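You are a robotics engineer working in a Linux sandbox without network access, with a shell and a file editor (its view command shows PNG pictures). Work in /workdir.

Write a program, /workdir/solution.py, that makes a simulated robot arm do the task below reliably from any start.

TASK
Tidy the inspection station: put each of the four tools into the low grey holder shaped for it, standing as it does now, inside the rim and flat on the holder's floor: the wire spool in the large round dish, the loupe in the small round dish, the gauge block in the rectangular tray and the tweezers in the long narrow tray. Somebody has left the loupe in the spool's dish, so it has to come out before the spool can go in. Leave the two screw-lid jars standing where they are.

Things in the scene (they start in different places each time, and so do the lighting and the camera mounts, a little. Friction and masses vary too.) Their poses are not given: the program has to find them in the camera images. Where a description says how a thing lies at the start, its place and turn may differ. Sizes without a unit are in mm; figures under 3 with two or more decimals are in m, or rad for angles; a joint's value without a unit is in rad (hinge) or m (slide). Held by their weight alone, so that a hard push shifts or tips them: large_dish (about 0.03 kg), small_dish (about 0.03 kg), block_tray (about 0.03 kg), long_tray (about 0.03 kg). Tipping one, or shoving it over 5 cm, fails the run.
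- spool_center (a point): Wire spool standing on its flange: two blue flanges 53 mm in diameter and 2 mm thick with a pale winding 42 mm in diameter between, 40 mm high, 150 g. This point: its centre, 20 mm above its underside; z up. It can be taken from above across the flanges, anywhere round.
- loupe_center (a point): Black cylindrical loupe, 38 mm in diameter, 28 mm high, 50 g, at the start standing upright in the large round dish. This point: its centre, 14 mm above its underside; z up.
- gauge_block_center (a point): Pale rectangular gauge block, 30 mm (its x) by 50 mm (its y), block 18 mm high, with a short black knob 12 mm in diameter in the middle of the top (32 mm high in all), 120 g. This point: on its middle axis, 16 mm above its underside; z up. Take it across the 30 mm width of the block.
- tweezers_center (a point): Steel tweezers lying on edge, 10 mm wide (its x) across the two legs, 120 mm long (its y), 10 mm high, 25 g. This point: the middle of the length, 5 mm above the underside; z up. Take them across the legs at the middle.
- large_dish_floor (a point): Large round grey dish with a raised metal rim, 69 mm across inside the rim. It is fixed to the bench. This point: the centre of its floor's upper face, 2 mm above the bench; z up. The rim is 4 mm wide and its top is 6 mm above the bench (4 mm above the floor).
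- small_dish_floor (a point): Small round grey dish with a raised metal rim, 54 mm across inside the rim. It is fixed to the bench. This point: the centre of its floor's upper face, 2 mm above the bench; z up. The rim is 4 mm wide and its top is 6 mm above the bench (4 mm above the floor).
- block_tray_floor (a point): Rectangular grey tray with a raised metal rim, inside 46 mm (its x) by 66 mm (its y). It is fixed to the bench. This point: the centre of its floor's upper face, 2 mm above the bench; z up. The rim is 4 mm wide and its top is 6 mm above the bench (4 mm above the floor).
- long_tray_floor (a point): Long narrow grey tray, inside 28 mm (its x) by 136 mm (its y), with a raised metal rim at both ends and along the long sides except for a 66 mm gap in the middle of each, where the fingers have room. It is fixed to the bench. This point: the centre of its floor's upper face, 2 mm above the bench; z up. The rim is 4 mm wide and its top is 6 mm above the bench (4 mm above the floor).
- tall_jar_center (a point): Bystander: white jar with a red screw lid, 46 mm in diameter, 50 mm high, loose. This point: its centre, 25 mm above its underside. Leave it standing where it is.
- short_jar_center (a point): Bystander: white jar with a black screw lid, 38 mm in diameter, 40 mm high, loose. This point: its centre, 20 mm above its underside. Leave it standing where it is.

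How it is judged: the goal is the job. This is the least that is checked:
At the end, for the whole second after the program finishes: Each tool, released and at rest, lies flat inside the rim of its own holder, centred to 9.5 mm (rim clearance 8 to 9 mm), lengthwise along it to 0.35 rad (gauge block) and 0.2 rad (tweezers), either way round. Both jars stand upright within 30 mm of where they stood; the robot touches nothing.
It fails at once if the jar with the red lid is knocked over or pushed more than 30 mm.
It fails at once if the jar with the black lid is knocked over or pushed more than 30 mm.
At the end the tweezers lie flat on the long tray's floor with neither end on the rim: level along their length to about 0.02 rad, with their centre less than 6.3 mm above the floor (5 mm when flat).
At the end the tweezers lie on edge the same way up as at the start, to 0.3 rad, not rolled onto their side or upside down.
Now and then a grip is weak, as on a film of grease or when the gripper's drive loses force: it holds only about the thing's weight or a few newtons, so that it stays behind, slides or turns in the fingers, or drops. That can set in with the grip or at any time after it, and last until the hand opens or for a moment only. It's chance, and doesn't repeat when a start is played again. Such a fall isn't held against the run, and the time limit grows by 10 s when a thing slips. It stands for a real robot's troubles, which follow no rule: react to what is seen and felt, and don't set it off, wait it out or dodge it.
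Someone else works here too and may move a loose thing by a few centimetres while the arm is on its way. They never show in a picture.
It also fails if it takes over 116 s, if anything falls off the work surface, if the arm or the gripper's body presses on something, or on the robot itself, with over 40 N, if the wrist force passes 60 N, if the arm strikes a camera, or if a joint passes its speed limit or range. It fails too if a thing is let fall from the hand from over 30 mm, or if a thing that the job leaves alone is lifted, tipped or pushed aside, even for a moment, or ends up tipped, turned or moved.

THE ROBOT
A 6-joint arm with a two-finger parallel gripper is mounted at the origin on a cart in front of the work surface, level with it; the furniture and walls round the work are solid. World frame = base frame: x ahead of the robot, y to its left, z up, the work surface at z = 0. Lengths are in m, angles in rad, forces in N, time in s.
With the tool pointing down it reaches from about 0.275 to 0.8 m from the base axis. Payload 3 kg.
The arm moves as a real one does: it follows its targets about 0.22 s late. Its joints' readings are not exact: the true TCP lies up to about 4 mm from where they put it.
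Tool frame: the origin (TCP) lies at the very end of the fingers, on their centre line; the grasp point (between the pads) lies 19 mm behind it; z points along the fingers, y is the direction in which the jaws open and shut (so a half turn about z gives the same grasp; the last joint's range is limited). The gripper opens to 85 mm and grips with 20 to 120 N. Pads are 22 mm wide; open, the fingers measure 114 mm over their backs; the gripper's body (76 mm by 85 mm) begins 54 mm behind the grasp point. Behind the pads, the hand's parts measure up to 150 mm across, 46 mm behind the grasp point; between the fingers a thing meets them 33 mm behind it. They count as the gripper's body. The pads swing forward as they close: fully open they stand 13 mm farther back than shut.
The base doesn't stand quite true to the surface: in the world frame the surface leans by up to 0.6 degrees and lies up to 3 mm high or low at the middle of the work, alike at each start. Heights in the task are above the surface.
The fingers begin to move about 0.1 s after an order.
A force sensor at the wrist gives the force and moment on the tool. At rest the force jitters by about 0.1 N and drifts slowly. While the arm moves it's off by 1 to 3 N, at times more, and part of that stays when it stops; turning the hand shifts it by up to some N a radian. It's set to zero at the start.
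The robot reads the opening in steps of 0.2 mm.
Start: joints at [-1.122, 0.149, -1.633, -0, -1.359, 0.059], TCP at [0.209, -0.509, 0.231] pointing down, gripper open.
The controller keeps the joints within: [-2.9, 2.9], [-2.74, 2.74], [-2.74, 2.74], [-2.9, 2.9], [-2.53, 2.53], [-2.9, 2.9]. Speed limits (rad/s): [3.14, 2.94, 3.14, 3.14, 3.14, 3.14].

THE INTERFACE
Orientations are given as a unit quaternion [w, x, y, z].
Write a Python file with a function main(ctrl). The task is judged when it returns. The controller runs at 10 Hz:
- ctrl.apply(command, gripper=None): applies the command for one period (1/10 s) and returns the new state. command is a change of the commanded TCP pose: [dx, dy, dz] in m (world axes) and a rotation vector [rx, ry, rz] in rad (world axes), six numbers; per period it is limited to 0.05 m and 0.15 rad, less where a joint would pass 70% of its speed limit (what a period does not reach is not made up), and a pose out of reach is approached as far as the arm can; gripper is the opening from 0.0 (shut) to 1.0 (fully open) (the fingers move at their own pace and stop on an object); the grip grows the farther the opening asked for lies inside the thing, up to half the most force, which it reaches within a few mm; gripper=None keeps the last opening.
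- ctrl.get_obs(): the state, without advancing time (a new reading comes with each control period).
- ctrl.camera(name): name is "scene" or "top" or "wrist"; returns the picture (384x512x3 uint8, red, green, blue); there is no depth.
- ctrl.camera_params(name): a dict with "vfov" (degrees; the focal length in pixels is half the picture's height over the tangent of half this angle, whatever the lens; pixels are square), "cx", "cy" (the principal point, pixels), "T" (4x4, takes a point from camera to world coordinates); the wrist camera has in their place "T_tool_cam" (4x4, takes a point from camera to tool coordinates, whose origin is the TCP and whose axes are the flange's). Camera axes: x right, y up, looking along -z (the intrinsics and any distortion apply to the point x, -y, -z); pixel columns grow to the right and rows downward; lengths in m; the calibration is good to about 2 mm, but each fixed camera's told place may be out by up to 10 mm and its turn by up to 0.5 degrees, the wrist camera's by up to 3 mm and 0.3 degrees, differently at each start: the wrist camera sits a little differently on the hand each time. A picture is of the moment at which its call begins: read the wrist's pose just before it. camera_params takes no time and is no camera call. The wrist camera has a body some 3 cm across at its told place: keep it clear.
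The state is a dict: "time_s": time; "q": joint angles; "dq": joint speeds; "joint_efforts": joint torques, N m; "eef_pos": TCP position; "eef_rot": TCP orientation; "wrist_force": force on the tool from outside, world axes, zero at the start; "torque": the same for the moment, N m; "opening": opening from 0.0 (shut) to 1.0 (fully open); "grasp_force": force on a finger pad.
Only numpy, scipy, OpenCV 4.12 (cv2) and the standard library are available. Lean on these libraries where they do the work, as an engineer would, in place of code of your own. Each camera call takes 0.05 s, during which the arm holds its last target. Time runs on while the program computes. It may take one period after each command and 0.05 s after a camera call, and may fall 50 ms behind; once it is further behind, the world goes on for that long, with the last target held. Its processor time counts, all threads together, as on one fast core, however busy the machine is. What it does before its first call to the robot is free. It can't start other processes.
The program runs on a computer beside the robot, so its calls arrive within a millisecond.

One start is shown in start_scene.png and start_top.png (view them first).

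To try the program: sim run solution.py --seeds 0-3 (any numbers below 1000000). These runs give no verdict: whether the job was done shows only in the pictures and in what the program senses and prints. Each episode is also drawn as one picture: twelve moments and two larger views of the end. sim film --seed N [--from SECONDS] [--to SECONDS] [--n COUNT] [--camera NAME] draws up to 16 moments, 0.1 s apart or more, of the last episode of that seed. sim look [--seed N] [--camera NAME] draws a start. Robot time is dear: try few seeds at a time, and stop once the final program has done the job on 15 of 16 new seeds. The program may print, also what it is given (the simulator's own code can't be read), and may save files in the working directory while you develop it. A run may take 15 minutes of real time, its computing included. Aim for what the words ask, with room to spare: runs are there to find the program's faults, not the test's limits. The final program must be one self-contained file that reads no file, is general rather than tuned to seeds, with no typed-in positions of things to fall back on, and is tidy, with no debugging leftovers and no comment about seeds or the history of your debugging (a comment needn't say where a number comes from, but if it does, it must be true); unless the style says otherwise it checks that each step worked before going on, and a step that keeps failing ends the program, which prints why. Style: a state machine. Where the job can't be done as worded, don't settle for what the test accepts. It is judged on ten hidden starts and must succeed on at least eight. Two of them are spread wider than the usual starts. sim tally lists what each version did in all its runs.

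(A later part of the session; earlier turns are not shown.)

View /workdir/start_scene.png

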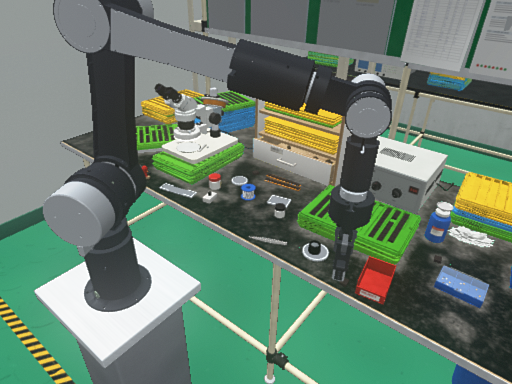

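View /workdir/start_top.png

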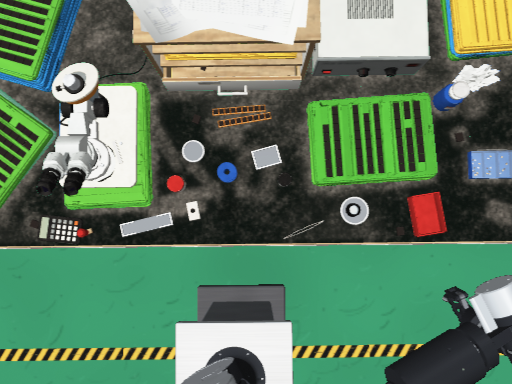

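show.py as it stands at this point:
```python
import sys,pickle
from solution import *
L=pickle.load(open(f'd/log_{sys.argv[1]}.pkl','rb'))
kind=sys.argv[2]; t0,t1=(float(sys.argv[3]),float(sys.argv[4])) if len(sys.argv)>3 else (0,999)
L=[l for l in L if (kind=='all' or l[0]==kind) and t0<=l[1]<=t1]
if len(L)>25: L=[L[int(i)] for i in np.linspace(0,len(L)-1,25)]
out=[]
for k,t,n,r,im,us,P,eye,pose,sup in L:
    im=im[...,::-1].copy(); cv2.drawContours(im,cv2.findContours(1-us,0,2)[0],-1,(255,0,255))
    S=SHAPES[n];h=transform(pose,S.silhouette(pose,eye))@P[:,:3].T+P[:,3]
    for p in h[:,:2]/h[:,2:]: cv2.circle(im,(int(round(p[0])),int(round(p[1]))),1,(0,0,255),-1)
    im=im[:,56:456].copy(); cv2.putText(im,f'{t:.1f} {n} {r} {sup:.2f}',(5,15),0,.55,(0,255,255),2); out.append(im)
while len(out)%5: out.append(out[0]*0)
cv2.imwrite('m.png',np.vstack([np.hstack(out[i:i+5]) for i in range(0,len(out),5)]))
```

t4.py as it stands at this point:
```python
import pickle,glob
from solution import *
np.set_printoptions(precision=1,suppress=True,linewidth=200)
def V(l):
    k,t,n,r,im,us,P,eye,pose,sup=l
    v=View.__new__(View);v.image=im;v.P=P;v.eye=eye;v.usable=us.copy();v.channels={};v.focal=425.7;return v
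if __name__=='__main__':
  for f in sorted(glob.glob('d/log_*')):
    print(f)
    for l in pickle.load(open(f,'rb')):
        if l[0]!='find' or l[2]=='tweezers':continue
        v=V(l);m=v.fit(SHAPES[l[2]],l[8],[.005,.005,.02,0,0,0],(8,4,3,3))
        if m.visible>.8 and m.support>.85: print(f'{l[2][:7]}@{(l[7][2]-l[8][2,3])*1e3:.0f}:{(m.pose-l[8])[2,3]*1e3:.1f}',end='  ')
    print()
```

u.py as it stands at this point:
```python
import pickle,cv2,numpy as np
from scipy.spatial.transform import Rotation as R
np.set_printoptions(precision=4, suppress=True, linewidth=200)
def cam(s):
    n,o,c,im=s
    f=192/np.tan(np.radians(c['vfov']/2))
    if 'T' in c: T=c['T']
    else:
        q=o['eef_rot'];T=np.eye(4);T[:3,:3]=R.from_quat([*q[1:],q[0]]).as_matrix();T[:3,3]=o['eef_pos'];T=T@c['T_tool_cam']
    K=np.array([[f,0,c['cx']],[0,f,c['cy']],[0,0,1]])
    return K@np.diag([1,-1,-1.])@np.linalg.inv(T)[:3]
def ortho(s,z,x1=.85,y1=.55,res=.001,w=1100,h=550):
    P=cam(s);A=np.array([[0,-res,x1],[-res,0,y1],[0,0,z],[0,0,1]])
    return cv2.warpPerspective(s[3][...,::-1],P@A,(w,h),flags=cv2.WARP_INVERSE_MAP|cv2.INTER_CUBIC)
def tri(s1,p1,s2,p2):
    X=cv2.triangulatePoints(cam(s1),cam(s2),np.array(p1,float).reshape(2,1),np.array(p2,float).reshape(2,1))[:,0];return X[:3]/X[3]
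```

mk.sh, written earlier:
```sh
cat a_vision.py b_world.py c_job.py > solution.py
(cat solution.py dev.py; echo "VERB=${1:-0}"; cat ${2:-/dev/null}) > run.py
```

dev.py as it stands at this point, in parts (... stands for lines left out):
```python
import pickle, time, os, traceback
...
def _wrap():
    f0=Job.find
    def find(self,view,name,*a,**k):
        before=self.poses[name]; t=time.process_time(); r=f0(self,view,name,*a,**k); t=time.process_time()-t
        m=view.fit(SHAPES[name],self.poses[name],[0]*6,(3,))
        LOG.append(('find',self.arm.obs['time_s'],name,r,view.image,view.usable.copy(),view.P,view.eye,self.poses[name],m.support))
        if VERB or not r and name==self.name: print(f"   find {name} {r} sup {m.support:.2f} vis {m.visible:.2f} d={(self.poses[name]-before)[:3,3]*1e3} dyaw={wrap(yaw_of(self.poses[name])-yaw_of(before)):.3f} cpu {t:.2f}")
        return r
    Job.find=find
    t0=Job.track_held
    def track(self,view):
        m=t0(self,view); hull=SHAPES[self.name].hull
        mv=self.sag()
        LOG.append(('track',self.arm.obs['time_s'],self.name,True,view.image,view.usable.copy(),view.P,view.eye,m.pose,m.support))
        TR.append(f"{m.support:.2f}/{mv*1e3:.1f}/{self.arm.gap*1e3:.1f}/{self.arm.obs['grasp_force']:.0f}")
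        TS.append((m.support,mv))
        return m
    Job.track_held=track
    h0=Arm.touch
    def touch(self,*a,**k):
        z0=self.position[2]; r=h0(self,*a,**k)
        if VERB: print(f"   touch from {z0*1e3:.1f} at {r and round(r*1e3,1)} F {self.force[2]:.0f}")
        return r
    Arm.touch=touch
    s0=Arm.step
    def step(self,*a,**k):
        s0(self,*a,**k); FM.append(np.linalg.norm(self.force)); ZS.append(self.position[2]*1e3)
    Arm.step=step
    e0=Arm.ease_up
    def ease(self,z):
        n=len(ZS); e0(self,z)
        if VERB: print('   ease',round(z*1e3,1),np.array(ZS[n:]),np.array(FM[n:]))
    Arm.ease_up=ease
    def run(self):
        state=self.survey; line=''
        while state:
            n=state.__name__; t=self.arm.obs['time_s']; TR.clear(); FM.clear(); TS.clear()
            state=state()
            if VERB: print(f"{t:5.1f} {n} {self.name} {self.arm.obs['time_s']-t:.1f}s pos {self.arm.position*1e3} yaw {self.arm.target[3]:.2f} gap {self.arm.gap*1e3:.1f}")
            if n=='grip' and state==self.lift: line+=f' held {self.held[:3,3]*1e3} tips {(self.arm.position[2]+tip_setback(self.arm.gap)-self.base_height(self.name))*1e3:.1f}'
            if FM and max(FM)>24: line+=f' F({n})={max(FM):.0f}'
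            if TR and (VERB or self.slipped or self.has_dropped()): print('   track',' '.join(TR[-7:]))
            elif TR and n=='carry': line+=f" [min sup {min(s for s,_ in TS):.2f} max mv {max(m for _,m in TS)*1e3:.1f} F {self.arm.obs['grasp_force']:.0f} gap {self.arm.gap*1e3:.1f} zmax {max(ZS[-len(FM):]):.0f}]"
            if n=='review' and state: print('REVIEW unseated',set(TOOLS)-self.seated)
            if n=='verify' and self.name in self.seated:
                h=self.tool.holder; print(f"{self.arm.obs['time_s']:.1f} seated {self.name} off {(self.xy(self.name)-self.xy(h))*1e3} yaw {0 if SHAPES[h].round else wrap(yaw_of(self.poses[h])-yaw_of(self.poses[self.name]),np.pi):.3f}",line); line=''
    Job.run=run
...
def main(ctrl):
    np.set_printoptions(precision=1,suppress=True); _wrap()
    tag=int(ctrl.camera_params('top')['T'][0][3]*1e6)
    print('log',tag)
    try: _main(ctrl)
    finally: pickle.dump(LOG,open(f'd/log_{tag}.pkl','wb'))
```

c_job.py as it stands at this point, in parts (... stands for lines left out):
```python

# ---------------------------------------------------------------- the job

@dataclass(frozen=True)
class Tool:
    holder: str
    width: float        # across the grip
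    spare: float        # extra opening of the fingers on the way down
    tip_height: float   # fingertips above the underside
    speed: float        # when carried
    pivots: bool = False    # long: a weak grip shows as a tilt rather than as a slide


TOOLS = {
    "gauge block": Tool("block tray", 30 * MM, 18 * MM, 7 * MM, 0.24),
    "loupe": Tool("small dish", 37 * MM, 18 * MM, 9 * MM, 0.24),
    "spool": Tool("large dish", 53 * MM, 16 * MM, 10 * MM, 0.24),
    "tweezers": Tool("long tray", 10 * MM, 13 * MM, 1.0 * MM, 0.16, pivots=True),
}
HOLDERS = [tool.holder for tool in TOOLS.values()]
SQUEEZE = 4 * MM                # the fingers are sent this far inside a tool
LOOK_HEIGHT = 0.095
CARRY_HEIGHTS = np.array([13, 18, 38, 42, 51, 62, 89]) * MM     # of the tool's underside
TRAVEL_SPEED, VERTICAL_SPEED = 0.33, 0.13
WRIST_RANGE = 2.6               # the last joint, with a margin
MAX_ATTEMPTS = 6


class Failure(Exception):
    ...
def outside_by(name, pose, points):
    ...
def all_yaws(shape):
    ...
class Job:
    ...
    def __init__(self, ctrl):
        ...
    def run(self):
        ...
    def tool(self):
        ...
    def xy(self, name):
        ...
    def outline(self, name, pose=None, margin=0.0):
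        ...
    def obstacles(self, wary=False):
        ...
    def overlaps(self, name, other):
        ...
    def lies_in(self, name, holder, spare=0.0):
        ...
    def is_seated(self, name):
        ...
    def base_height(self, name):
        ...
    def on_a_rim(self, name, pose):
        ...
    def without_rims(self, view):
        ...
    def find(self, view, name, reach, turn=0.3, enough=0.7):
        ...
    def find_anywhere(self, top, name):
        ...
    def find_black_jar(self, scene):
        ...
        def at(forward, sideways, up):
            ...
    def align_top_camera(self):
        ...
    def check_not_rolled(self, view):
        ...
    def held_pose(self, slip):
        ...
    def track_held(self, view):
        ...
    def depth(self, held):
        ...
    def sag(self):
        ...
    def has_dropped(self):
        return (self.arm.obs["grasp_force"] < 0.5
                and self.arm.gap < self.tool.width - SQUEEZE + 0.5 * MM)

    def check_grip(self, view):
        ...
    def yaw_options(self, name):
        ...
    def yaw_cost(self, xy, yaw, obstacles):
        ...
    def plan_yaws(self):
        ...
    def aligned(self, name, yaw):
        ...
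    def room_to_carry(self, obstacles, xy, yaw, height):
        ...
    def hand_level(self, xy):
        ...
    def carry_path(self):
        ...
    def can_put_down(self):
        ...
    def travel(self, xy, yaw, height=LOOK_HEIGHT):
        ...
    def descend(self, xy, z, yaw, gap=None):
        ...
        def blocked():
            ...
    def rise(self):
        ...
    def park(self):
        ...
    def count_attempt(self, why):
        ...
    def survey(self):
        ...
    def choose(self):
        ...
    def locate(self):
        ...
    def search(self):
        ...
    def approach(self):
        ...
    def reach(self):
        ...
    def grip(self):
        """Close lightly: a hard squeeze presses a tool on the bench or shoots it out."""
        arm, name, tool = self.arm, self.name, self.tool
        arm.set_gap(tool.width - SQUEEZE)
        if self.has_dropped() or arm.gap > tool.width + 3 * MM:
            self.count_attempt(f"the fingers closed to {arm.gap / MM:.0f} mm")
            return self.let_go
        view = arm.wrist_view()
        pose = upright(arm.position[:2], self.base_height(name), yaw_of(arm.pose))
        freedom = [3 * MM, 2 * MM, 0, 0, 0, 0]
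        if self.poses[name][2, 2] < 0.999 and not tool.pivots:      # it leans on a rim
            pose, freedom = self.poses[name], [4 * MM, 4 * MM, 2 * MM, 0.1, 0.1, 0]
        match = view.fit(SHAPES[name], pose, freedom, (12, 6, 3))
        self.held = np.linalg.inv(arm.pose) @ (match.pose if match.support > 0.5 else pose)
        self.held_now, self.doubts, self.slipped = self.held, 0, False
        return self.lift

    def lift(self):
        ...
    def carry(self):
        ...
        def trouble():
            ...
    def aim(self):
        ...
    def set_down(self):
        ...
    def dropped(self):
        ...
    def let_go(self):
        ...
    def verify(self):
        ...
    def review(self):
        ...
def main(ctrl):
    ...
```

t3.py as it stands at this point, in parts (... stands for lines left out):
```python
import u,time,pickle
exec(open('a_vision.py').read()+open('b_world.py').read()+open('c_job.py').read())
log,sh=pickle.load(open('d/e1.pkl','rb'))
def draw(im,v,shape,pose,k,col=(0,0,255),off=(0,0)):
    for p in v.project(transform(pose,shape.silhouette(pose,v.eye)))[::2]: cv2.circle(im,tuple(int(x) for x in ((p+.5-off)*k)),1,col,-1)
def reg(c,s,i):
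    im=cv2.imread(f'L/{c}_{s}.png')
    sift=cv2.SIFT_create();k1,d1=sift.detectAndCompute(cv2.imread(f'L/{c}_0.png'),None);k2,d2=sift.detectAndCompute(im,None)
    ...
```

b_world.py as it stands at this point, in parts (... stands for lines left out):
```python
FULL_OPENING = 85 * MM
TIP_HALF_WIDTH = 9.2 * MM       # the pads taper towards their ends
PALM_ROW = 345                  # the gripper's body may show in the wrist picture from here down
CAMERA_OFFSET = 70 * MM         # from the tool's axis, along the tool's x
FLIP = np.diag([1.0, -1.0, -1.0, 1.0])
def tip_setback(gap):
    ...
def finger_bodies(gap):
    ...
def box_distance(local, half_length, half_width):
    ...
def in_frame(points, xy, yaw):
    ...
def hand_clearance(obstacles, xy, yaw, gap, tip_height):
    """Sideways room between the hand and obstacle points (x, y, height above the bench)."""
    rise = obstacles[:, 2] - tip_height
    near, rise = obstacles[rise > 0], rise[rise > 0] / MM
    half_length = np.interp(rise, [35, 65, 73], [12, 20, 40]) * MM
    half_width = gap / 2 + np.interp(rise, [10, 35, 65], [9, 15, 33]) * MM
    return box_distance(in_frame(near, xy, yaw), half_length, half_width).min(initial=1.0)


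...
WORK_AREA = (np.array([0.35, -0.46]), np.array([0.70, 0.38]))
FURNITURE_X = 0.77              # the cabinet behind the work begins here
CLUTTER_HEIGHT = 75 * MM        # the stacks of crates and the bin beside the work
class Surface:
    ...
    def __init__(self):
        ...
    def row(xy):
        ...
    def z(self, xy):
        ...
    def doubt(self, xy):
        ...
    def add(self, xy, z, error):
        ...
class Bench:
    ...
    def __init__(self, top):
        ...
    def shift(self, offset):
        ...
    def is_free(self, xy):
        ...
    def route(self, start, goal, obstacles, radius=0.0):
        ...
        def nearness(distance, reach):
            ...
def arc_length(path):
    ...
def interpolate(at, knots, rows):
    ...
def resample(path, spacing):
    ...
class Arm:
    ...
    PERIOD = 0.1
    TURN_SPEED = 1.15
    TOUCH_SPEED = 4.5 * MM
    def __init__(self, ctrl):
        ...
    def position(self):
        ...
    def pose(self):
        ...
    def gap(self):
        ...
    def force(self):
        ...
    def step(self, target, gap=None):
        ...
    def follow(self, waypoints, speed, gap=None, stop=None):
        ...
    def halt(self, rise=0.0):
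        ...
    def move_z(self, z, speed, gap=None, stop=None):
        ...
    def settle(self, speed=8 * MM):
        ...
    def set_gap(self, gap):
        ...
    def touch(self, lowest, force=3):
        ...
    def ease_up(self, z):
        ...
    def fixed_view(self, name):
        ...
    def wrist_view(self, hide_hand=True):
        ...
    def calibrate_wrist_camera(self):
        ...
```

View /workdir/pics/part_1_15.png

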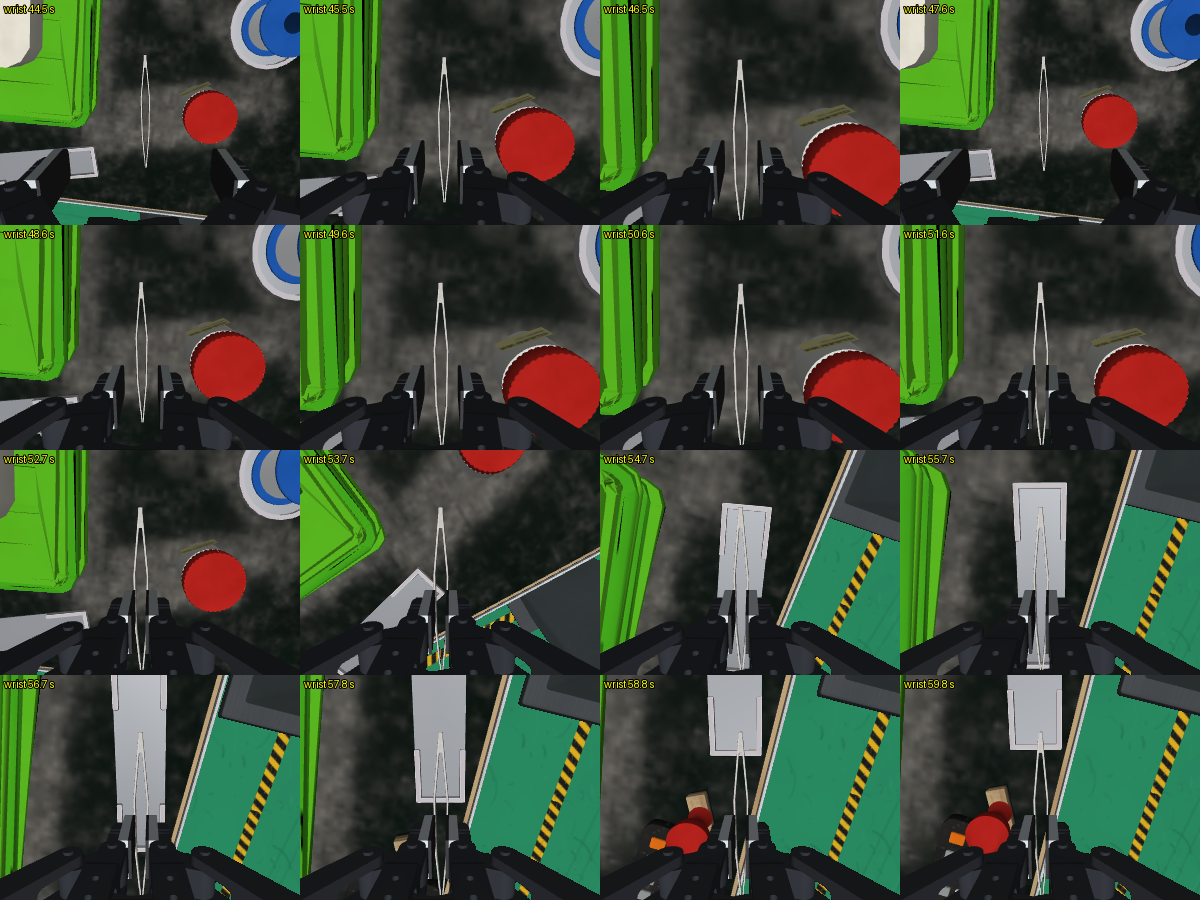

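```bash
cd /workdir; python3 - <<'E'
def sub(s,a,b):
    assert a in s, a
    return s.replace(a,b)
s=open('dev.py').read()
s=sub(s,"pickle.dump(LOG,","pickle.dump([l for i,l in enumerate(LOG) if l[0]=='find' or i%8==0][-75:],")
s=sub(s,"not r and name==self.name","not r and name in (self.name,self.name and self.tool.holder)")
s=sub(s,"    def run(self):","""    a0=Surface.add
    def add(self,xy,z,e):
        if VERB or abs(z-self.z(xy))>2*self.doubt(xy)+.0005: print(f'   surface {xy*1e3} z {z*1e3:.1f} expected {self.z(xy)*1e3:.1f} +- {self.doubt(xy)*1e3:.1f}')
        a0(self,xy,z,e)
    Surface.add=add
    def run(self):""")
open('dev.py','w').write(s)
s=open('c_job.py').read()
s=sub(s,"SQUEEZE = 4 * MM                # the fingers are sent this far inside a tool\n","")
s=sub(s,"    spare: float ","    squeeze: float      # how far inside that the fingers are sent\n    spare: float ")
s=sub(s,"30 * MM, 18 * MM","30 * MM, 2.5 * MM, 18 * MM");s=sub(s,"37 * MM, 18 * MM","37 * MM, 3.3 * MM, 18 * MM")
s=sub(s,"53 * MM, 16 * MM","53 * MM, 4 * MM, 16 * MM");s=sub(s,"10 * MM, 13 * MM","10 * MM, 2 * MM, 13 * MM")
s=sub(s,"self.tool.width - SQUEEZE","self.tool.width - self.tool.squeeze");s=sub(s,"tool.width - SQUEEZE","tool.width - tool.squeeze")
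open('c_job.py','w').write(s)
E
rm d/log_*; sh mk.sh 1; sim run run.py --seeds 15 > o.txt; grep -n 'surface\|seated\|peaks' o.txt; sed -n '/seated spool/,$p' o.txt | cut -c1-220 | head -60; python3 show.py 391518 find 43 80
```

View /workdir/m.png

```text
2:  peaks (forces smoothed over 0.04 s; joint_speed as a share of its limit): {'wrist_N': 21.36, 'joint_speed': 0.28}
17:       surface [ 405.8 -148.1] z -2.4 expected 0.0 +- 4.2
29:       surface [ 417.2 -259.3] z -2.7 expected -2.4 +- 0.9
35:    19.5 seated gauge block off [-0.3  0.6] yaw 0.002  held [0.4 0.1 7.5] tips 7.9
54:       surface [536.2 -79.4] z -2.3 expected -2.2 +- 1.1
60:    31.9 seated loupe off [-0.6  0.5] yaw 0.000  held [0.9 0.1 7.1] tips 8.0
77:       surface [578.7  69.9] z -1.7 expected -2.1 +- 1.3
83:    42.4 seated spool off [ 0.1 -0.1] yaw 0.000  held [0.  0.1 7.6] tips 10.7
    42.4 seated spool off [ 0.1 -0.1] yaw 0.000  held [0.  0.1 7.6] tips 10.7
     42.4 choose tweezers 0.0s pos [578.6  69.5  92.9] yaw -1.08 gap 85.0
       find red jar True sup 0.98 vis 0.98 d=[ 1.1  0.8 -1.8] dyaw=0.000 cpu 0.02
       find tweezers True sup 1.00 vis 1.00 d=[ 0.8 -1.6 -1.7] dyaw=0.002 cpu 0.04
     42.4 locate tweezers 2.0s pos [475.8 174.6  94.3] yaw 0.15 gap 85.0
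       find tweezers True sup 1.00 vis 0.74 d=[-0.1 -0.1 -0. ] dyaw=0.003 cpu 0.02
     44.3 approach tweezers 1.1s pos [475.9 175.   34.6] yaw 0.15 gap 21.2
    46.9 s: tweezers: the fingers met something
     45.5 reach tweezers 1.5s pos [472.9 171.7  20.3] yaw 0.15 gap 21.2
       find red jar True sup 0.98 vis 0.94 d=[-0.9 -0.2  0. ] dyaw=0.000 cpu 0.02
       find tweezers True sup 1.00 vis 1.00 d=[ 0.   0.1 -0. ] dyaw=-0.003 cpu 0.04
     46.9 locate tweezers 0.8s pos [476.  173.1  92.4] yaw 0.16 gap 85.0
       find tweezers True sup 1.00 vis 0.77 d=[-0.  -0.1  0. ] dyaw=0.003 cpu 0.02
     47.7 approach tweezers 1.1s pos [476.7 173.   34.7] yaw 0.15 gap 21.5
    50.3 s: tweezers: the fingers met something
     48.9 reach tweezers 1.5s pos [473.2 171.5  20.3] yaw 0.16 gap 21.5
       find red jar True sup 0.98 vis 0.94 d=[-0.9 -0.7 -0. ] dyaw=0.000 cpu 0.02
       find tweezers True sup 1.00 vis 1.00 d=[-0.   0.1 -0. ] dyaw=-0.003 cpu 0.03
     50.3 locate tweezers 0.8s pos [476.5 172.   92.5] yaw 0.16 gap 85.0
       find tweezers True sup 1.00 vis 0.81 d=[ 0.  -0.1  0. ] dyaw=0.003 cpu 0.02
     51.1 approach tweezers 1.1s pos [476.7 172.6  34.7] yaw 0.15 gap 22.6
    53.7 s: tweezers: the fingers met something
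     52.3 reach tweezers 1.5s pos [472.8 172.   20.3] yaw 0.16 gap 22.6
       find red jar True sup 1.00 vis 0.92 d=[-0.6 -0.  -0. ] dyaw=0.000 cpu 0.02
       find tweezers True sup 1.00 vis 1.00 d=[ 0.   0.1 -0. ] dyaw=-0.004 cpu 0.04
     53.7 locate tweezers 0.8s pos [475.9 173.4  92.4] yaw 0.16 gap 85.0
       find tweezers True sup 1.00 vis 0.77 d=[-0.1 -0.1  0. ] dyaw=0.003 cpu 0.02
     54.5 approach tweezers 1.2s pos [476.4 173.6  34.6] yaw 0.15 gap 22.4
    57.1 s: tweezers: the fingers met something
     55.7 reach tweezers 1.4s pos [473.1 171.7  20.5] yaw 0.16 gap 22.4
       find red jar True sup 1.00 vis 0.90 d=[-0.3 -0.3 -0. ] dyaw=0.000 cpu 0.02
       find tweezers True sup 1.00 vis 1.00 d=[ 0.1  0.1 -0. ] dyaw=-0.003 cpu 0.04
     57.1 locate tweezers 0.8s pos [476.1 173.   92.5] yaw 0.16 gap 85.0
       find tweezers True sup 1.00 vis 0.81 d=[-0.1 -0.1  0. ] dyaw=0.003 cpu 0.02
     57.9 approach tweezers 1.1s pos [476.6 173.2  34.7] yaw 0.15 gap 22.9
    60.5 s: tweezers: the fingers met something
     59.1 reach tweezers 1.4s pos [472.9 172.   20.2] yaw 0.16 gap 22.9
       find red jar True sup 0.98 vis 0.90 d=[-0.3 -0.  -0. ] dyaw=0.000 cpu 0.02
       find tweezers True sup 1.00 vis 1.00 d=[ 0.   0.1 -0. ] dyaw=-0.003 cpu 0.04
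     60.5 locate tweezers 0.8s pos [476.2 172.7  92.4] yaw 0.16 gap 85.0
       find tweezers True sup 1.00 vis 0.83 d=[-0.1 -0.1  0. ] dyaw=0.004 cpu 0.02
     61.3 approach tweezers 1.1s pos [476.7 172.9  34.6] yaw 0.15 gap 22.9
    63.8 s: tweezers: the fingers met something
    Stopped: the tweezers went wrong 6 times, lastly: the fingers met something.
seed 15 drawn, picture: /workdir/pics/film_40_15.png
1 run
```

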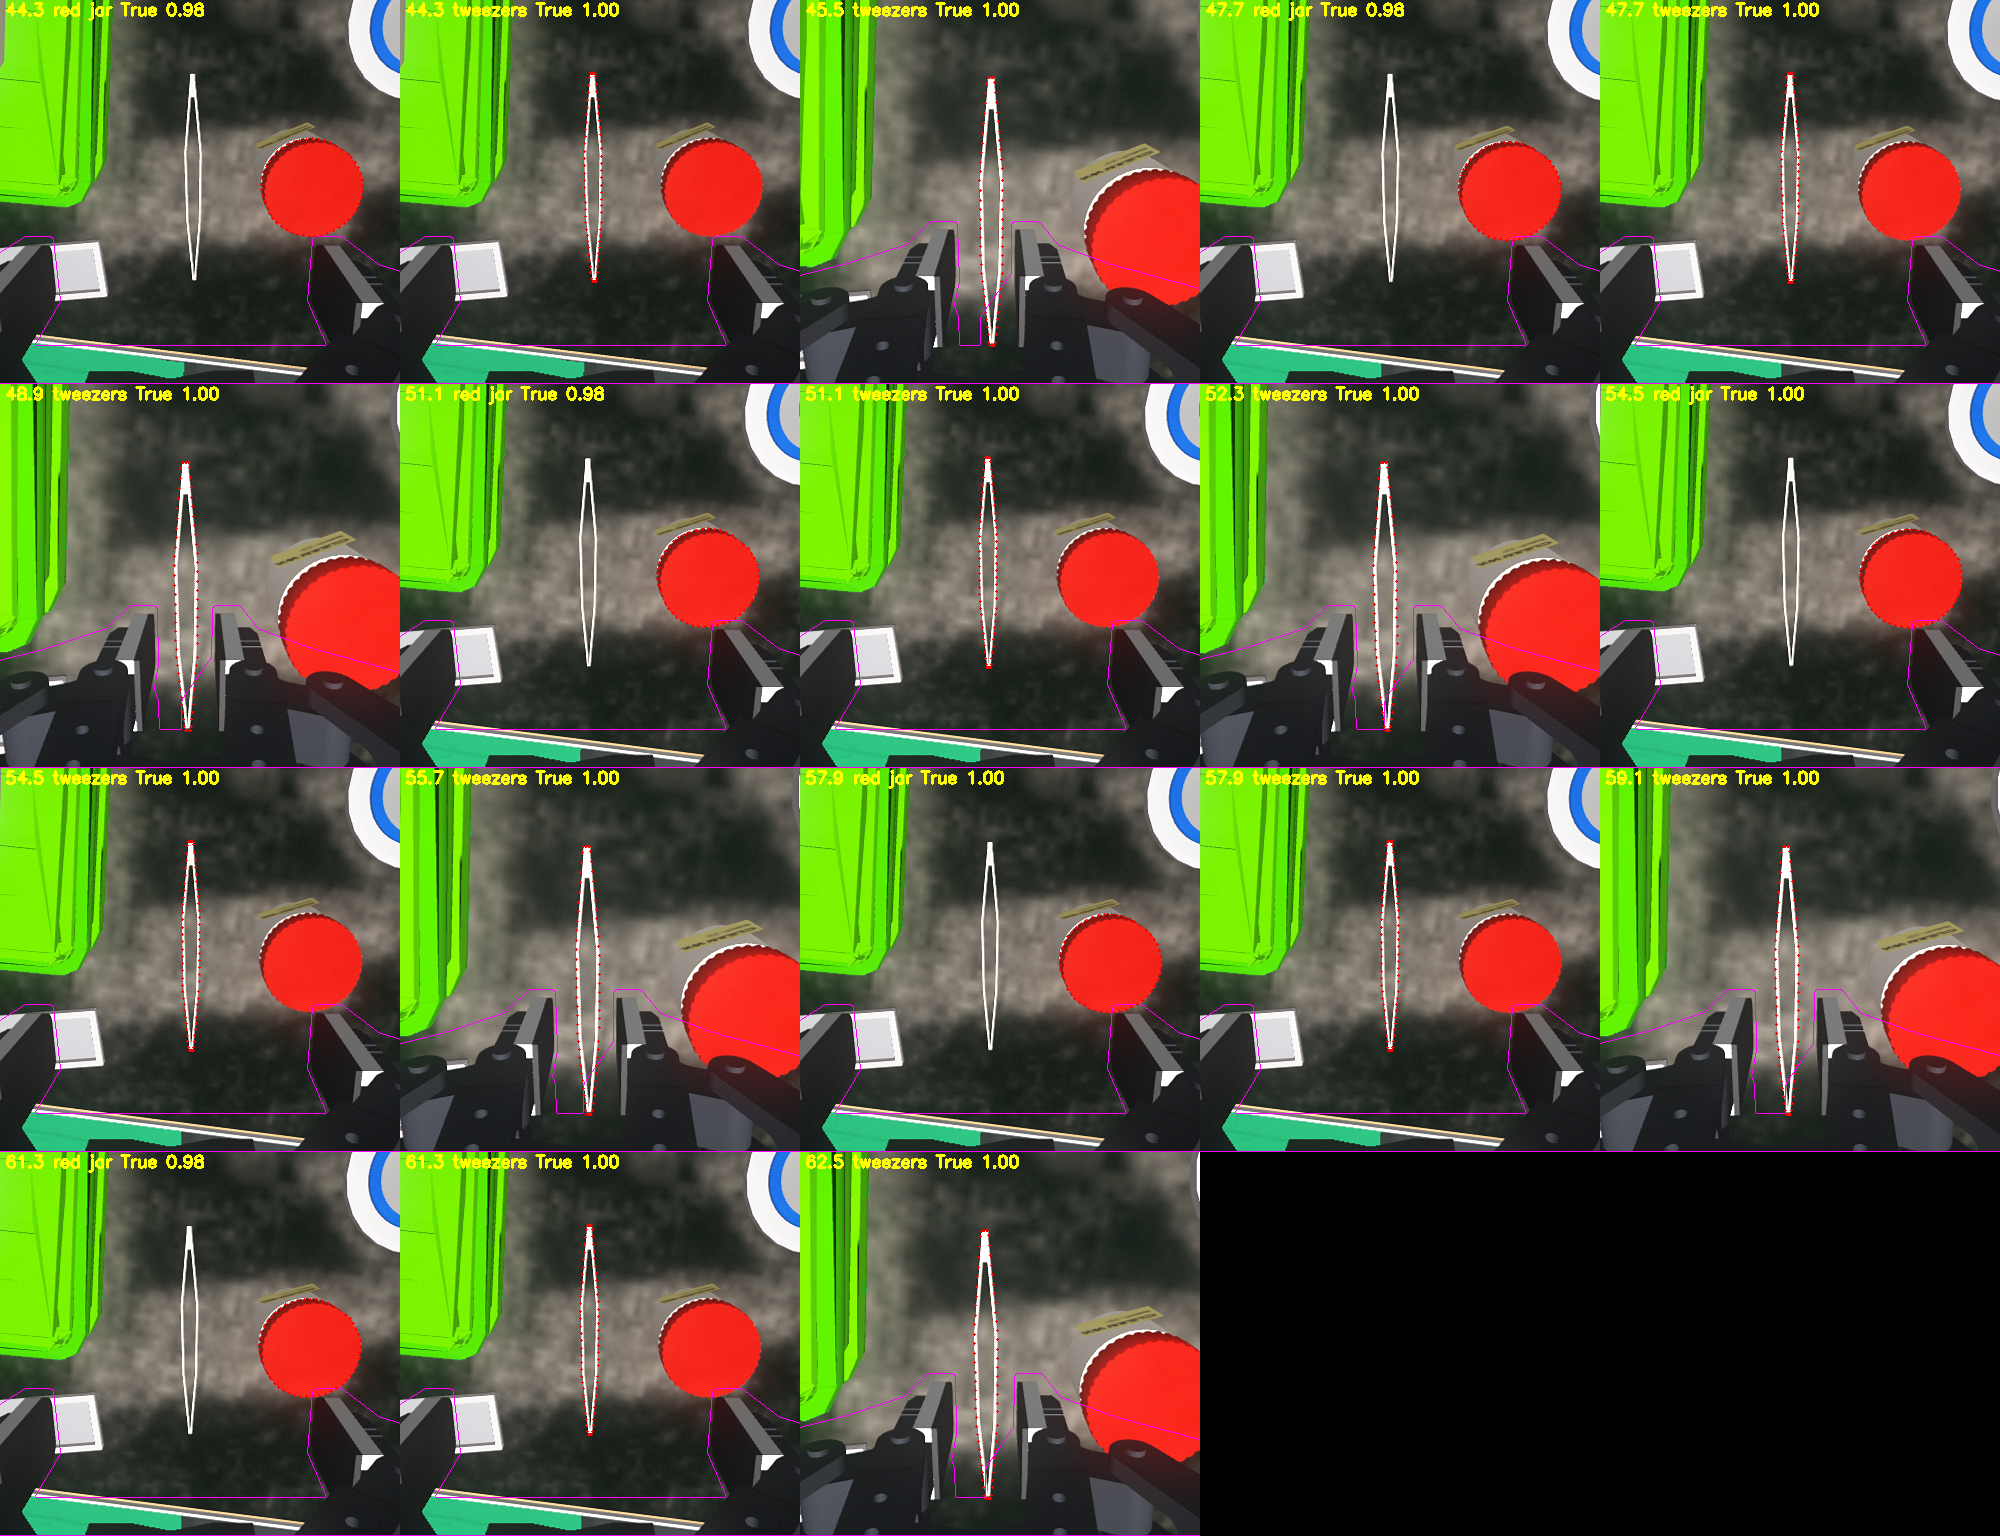

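```bash
cd /workdir; python3 - <<'E'
s=open('b_world.py').read()
a=s.index("    half_length = np.interp(rise"); b=s.index("    return box_distance(in_frame(near")
s=s[:a]+'''    knuckle, elbow = gap / 2 / MM + 32.5, max(gap / 2 / MM + 28, 64)
    half_length = np.interp(rise, [37, 45, 60, 70, 75], [11, 14, 20, 20, 38]) * MM
    half_width = np.interp(rise, [8, 35, 41, 45, 51, 87],
                           [knuckle - 24, knuckle - 18, knuckle - 14, knuckle - 3, knuckle, elbow]) * MM
'''+s[b:]
open('b_world.py','w').write(s)
E
for s in $(seq 48 159); do f=$(sim look --seed $s --camera top | awk '{print $2}'); mv $f L/top_$s.png; done
sh mk.sh 0; cat > t9.py <<'E'
exec(open('t3.py').read().split('out=[]')[0])
np.set_printoptions(precision=0,suppress=True,linewidth=200)
JJ={}
for s in range(160):
    im,top=reg('top',s,0)
    j=Job.__new__(Job);j.poses={};j.seated=set();j.bench=Bench(top);j.surface=Surface()
    try:
        for name in [*HOLDERS, "spool", "red jar", "gauge block", "loupe"]: j.find_anywhere(top,name)
        for name, pose in j.poses.items(): top.hide(transform(pose, SHAPES[name].hull), margin=1)
        j.find_anywhere(top,'tweezers')
    except Failure as e: print(s,e); continue
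    JJ[s]=j.poses,j.bench.clutter
    for n,t in TOOLS.items():
        for w in (n,t.holder):
            r=[]
            for ob in (j.outline('red jar'),j.bench.clutter):
                r.append(max(hand_clearance(ob,j.xy(w),y,t.width+10*MM,t.tip_height+(FLOOR if w!=n else 0)) for y in j.yaw_options(w)))
            if min(r)<.004:
                ob=np.vstack([j.outline('red jar'),j.bench.clutter]);y=yaw_of(j.poses[w])
                print(s,w,j.xy(w)*1e3,np.array(r)*1e3,np.array([hand_clearance(ob,j.xy(w)+d*heading(y),y,t.width+8*MM,t.tip_height) for d in np.arange(-40,41,10)*MM])*1e3)
P=np.array([[p[n][:2,3] for n in p] for p,_ in JJ.values()]);print(list(JJ[0][0]));print(P.min(0).T*1e3,'\n',P.max(0).T*1e3)
pickle.dump(JJ,open('d/lay.pkl','wb'))
E
python3 t9.py
```

```text
4 block tray [419. 250.] [91.  3.] [8. 4. 4. 3. 3. 3. 2. 2. 2.]
9 long tray [ 466. -327.] [445.   4.] [-2. -1.  0.  2.  3.  3.  3.  4.  5.]
11 long tray [444. 221.] [ 74. -17.] [  0.  -5. -12. -17. -18. -18. -18. -17. -16.]
12 block tray [420. 216.] [106.   3.] [32. 23. 14.  7.  3.  3.  3.  3.  3.]
13 long tray [428. 232.] [28. -4.] [11.  3. -3. -5. -5. -6. -6. -7. -8.]
14 long tray [428. 268.] [78. -3.] [-4. -4. -4. -4. -4. -4. -4. -7. -9.]
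15 tweezers [485. 174.] [-8. -8.] [ 14.   6.  -1.  -4.  -7.  -9. -10. -11. -13.]
19 block tray [419. 294.] [226.   1.] [ 6.  5.  4.  3.  1. -3. -4. -5. -6.]
24 long tray [ 479. -220.] [344.  -5.] [-8. -7. -7. -6. -6. -6. -1.  4. 14.]
26 long tray [424. 240.] [91. -2.] [10.  1. -1. -2. -3. -5. -6. -7. -9.]
30 tweezers [556.  91.] [-6. 85.] [18. 10.  2. -2. -5. -5. -5. -4. -1.]
31 long tray [412. 281.] [164.   3.] [15. 11.  5.  3.  0. -2. -3. -5. -7.]
32 block tray [428. 246.] [87. -6.] [ 1. -4. -6. -6. -6. -6. -5. -5. -4.]
37 block tray [420. 286.] [179.  -3.] [-7. -6. -4. -3. -3. -2. -1.  2.  4.]
42 block tray [432. 207.] [113.  -2.] [14.  5.  2. -2. -2. -2. -2.  3.  7.]
45 block tray [418. 271.] [240.   2.] [-10.  -6.  -4.  -0.   2.   6.  10.  14.  16.]
61 long tray [421. 245.] [103.   3.] [ 3.  3.  3.  2.  2.  2.  2. -4. -4.]
63 block tray [418. 299.] [208.   4.] [ 5.  4.  4.  4.  4.  4. -2. -2. -2.]
64 long tray [435. 275.] [108. -10.] [-11. -11. -11. -11. -11. -11. -10. -10. -10.]
66 block tray [422. 257.] [176.   1.] [1. 0. 0. 0. 0. 1. 1. 1. 2.]
69 long tray [449. 194.] [142.  -2.] [ 23.  13.   4.  -0.  -7. -11. -15. -15. -15.]
71 block tray [417. 293.] [128.   4.] [ 9.  8.  6.  5.  3.  2.  1. -1. -7.]
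86 block tray [419. 309.] [164.   1.] [ 12.   9.   7.   4.   1.  -2.  -8.  -9. -12.]
89 long tray [420. 275.] [95.  0.] [  7.   4.   2.   0.  -2.  -3.  -9. -11. -13.]
94 the top camera does not see the tweezers standing on the bench
96 long tray [ 475. -381.] [524.  -1.] [-4. -4. -3. -3. -2. -2. -1. -1. -2.]
97 long tray [422. 237.] [89.  1.] [-0. -0. -0. -0. -0. -0.  1.  4.  6.]
99 block tray [417. 248.] [104.   3.] [27. 18. 10.  5.  2.  1. -2. -5. -7.]
102 long tray [422. 286.] [142.  -1.] [-13. -10.  -8.  -6.  -3.  -2.   1.   4.   7.]
105 gauge block [ 555. -163.] [277.   1.] [-16. -12.  -8.  -5.   1.   8.  16.  25.  35.]
107 tweezers [ 490. -184.] [314.  -2.] [-14. -12. -11.  -6.  -2.   6.  16.  26.  36.]
107 long tray [ 468. -331.] [450.   2.] [-9. -7. -5. -2.  0.  2.  5.  5.  5.]
108 long tray [422. 290.] [220.  -1.] [  5.   3.   1.  -1.  -3.  -4.  -9. -12. -14.]
112 long tray [420. 285.] [137.  -0.] [ 4. -1. -1. -1. -1. -1. -1. -1. -1.]
113 block tray [ 470. -347.] [477.   1.] [-0. -0. -0. -0.  1.  2.  3.  4.  5.]
114 long tray [430. 233.] [91. -7.] [-7. -7. -7. -7. -7. -7. -6. -3. -1.]
116 gauge block [ 478. -207.] [284.   1.] [ 7.  3.  1.  1.  1.  1.  4.  8. 15.]
122 long tray [417. 269.] [127.   3.] [2. 2. 2. 2. 2. 2. 2. 2. 2.]
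128 block tray [417. 296.] [221.   3.] [11.  9.  7.  5.  3. -3. -5. -6. -8.]
130 block tray [419. 290.] [134.  -3.] [-9. -9. -9. -6. -3. -1.  2.  4.  7.]
133 long tray [426. 247.] [64. -1.] [-1. -1. -1. -2. -2. -2. -2. -2. -2.]
135 gauge block [ 551. -168.] [219.  -7.] [-5. -7. -8. -8. -7. -5. -3. -1.  1.]
136 tweezers [519. 100.] [-2. 59.] [15.  7.  2. -1. -1. -1. -1.  1.  6.]
137 block tray [420. 238.] [132.  -1.] [-2. -2. -2. -2. -1.  3.  6. 10. 13.]
139 long tray [426. 277.] [79. -3.] [  0.  -1.  -3.  -4.  -5.  -6.  -8.  -9. -10.]
143 long tray [416. 258.] [89.  4.] [ 1.  1.  1.  1.  1.  3.  6.  9. 11.]
145 block tray [419. 304.] [173.  -3.] [ 1. -0. -1. -2. -3. -4. -5. -6. -7.]
148 long tray [428. 259.] [120.  -6.] [-9. -9. -9. -9. -8. -6. -5. -3. -1.]
151 long tray [430. 199.] [69.  3.] [21. 13.  6.  2.  2.  2.  2.  2.  2.]
155 long tray [425. 274.] [122.  -3.] [  1.  -1.  -2.  -4.  -5.  -7.  -9. -10. -11.]
['block tray', 'small dish', 'large dish', 'long tray', 'spool', 'red jar', 'gauge block', 'loupe', 'tweezers']
[[ 391.  393.  391.  395.  406.  403.  389.  387.  392.]
 [-417. -423. -391. -381. -276.   69. -277. -391. -286.]] 
 [[656. 663. 659. 660. 603. 701. 577. 660. 589.]
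 [309. 311. 293. 292. 203. 197. 183. 293. 174.]]
```

```bash
cd /workdir; cat > t10.py <<'E'
from t4 import *
import u
L=[l for l in pickle.load(open('d/log_391518.pkl','rb')) if l[0]=='find']
a=V([l for l in L if abs(l[1]-44.3)<.2][0]); 
log,sh=pickle.load(open('d/e1.pkl','rb')); e2=pickle.load(open('d/e2.pkl','rb'))
def W(s):
    o=s[1];T=frame(o['eef_pos'],Rotation.from_quat(o['eef_rot'],scalar_first=True));return View(s[3],s[2],T@s[2]['T_tool_cam'])
o=V(L[0]); print([(round(l[1],1),(l[7]*1e3).round()) for l in L[:1]])
def row(vs,low,high,zs):
    g=Grid(low,high,.0004);out=[]
    for v in vs:
        out.append(np.hstack([cv2.putText(np.ascontiguousarray(v.rectify(v.image[...,::-1].copy(),g,z)),f'{z}',(5,15),0,.6,(0,0,255),2) for z in zs]))
    im=np.vstack(out)
    for x in range(0,im.shape[1],50): im[:,x]=(255,0,255)
    for k in range(len(vs)):
        for y in range(0,g.size[1],50): im[k*g.size[1]+y]=(255,0,255)
    return im
zs=(0,.04,.05,.06,.07,.08)
A=row([a,o],(.45,.20),(.5696,.2996),zs)
B=row([W(e2[0]),W(e2[3])],(.50,-.28),(.6196,-.1804),zs)
cv2.imwrite('m.png',np.vstack([A,B]))
cv2.imwrite('m2.png',cv2.resize(cv2.imread('L/top_94.png')[90:265,100:440],None,fx=3,fy=3))
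E
python3 t10.py
```

View /workdir/m.png

View /workdir/m2.png

```text
[(3.9, array([560.,  -7., 421.]))]
```

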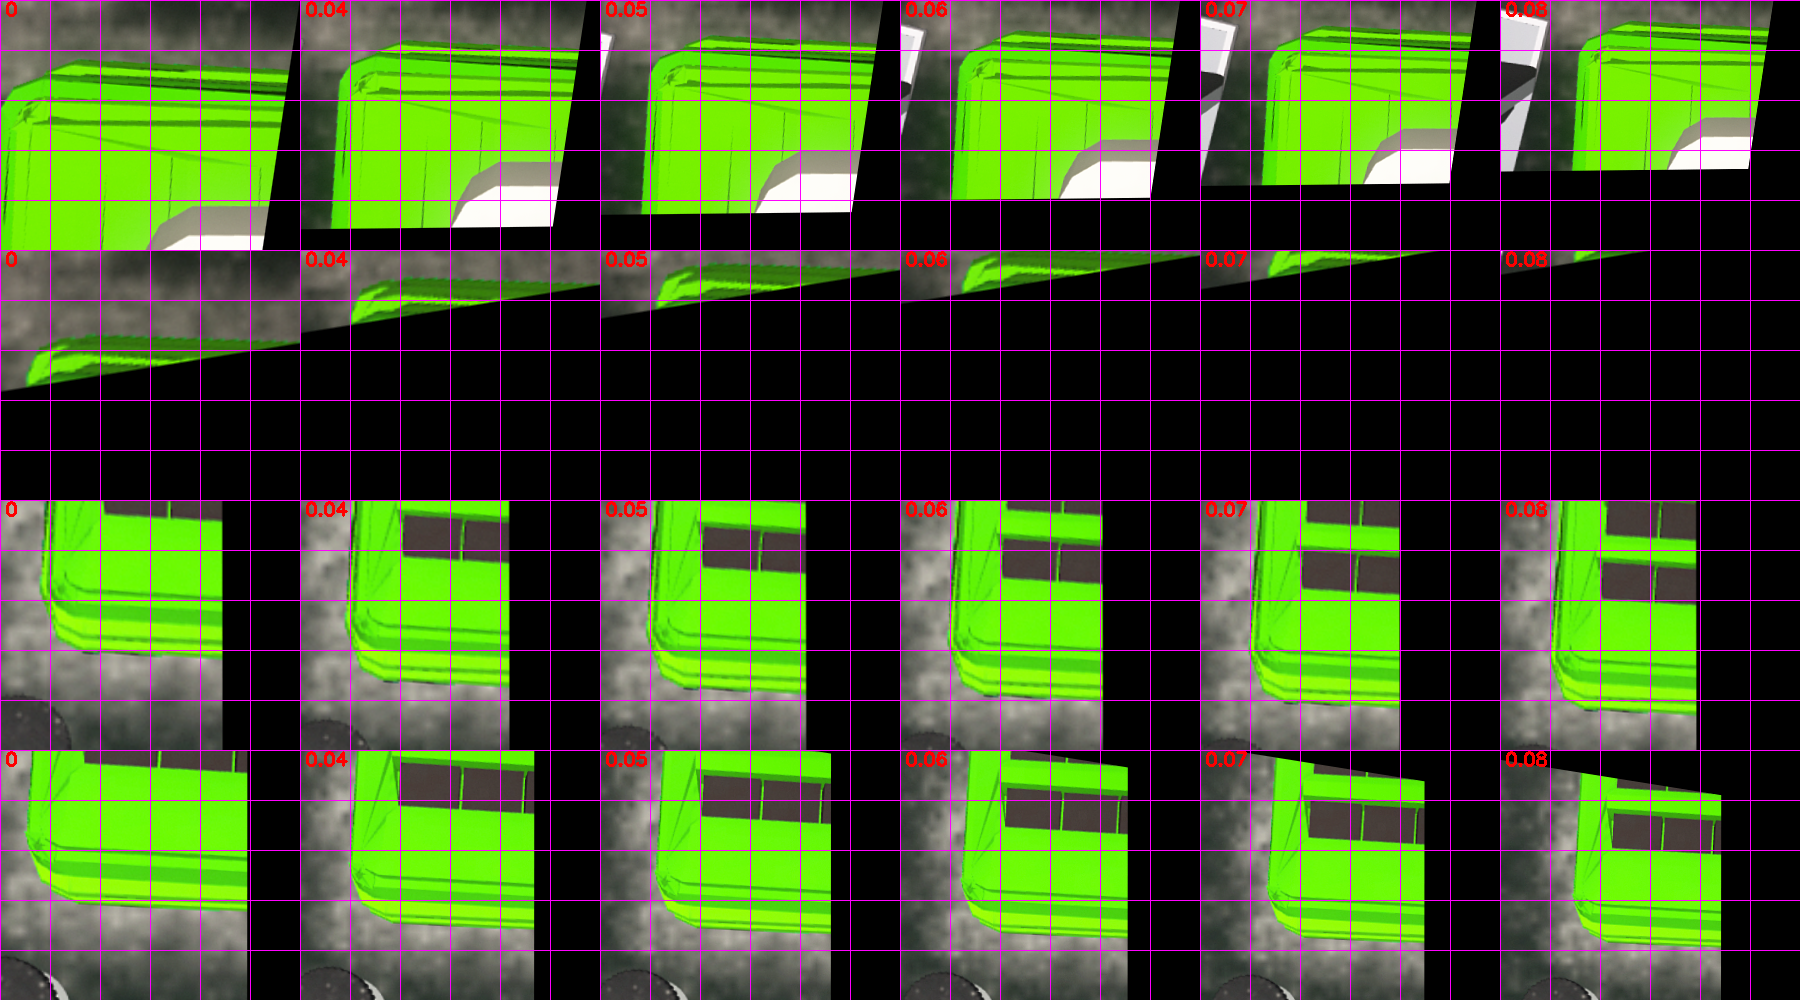

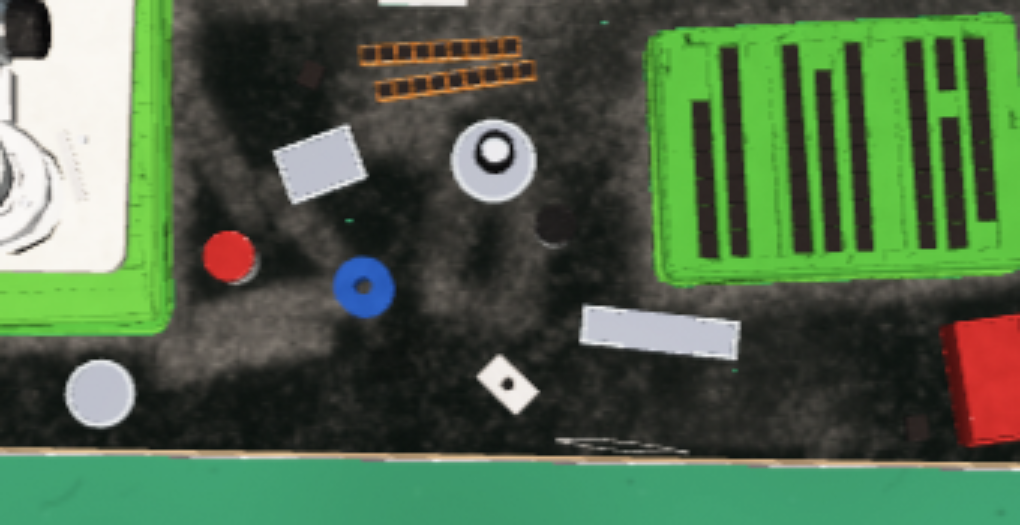

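```bash
cd /workdir; cat >> t10.py <<'E'
vs=[V([l for l in L if abs(l[1]-t)<.2][0]) for t in (44.3,45.5)]
A=row(vs,(.45,.20),(.5696,.2996),zs)
B=row([W([s for s in sh if s[0]=='wrist'][6]),W(e2[1]),View(sh[1][3],sh[1][2],sh[1][2]['T'])],(.45,.20),(.5696,.2996),zs)
cv2.imwrite('m.png',np.vstack([A,B]))
cv2.imwrite('m2.png',cv2.resize(cv2.imread('L/scene_3.png')[120:330,130:430],None,fx=5,fy=5,interpolation=cv2.INTER_CUBIC))
E
python3 t10.py
```

View /workdir/m.png

```text
[(3.9, array([560.,  -7., 421.]))]
```

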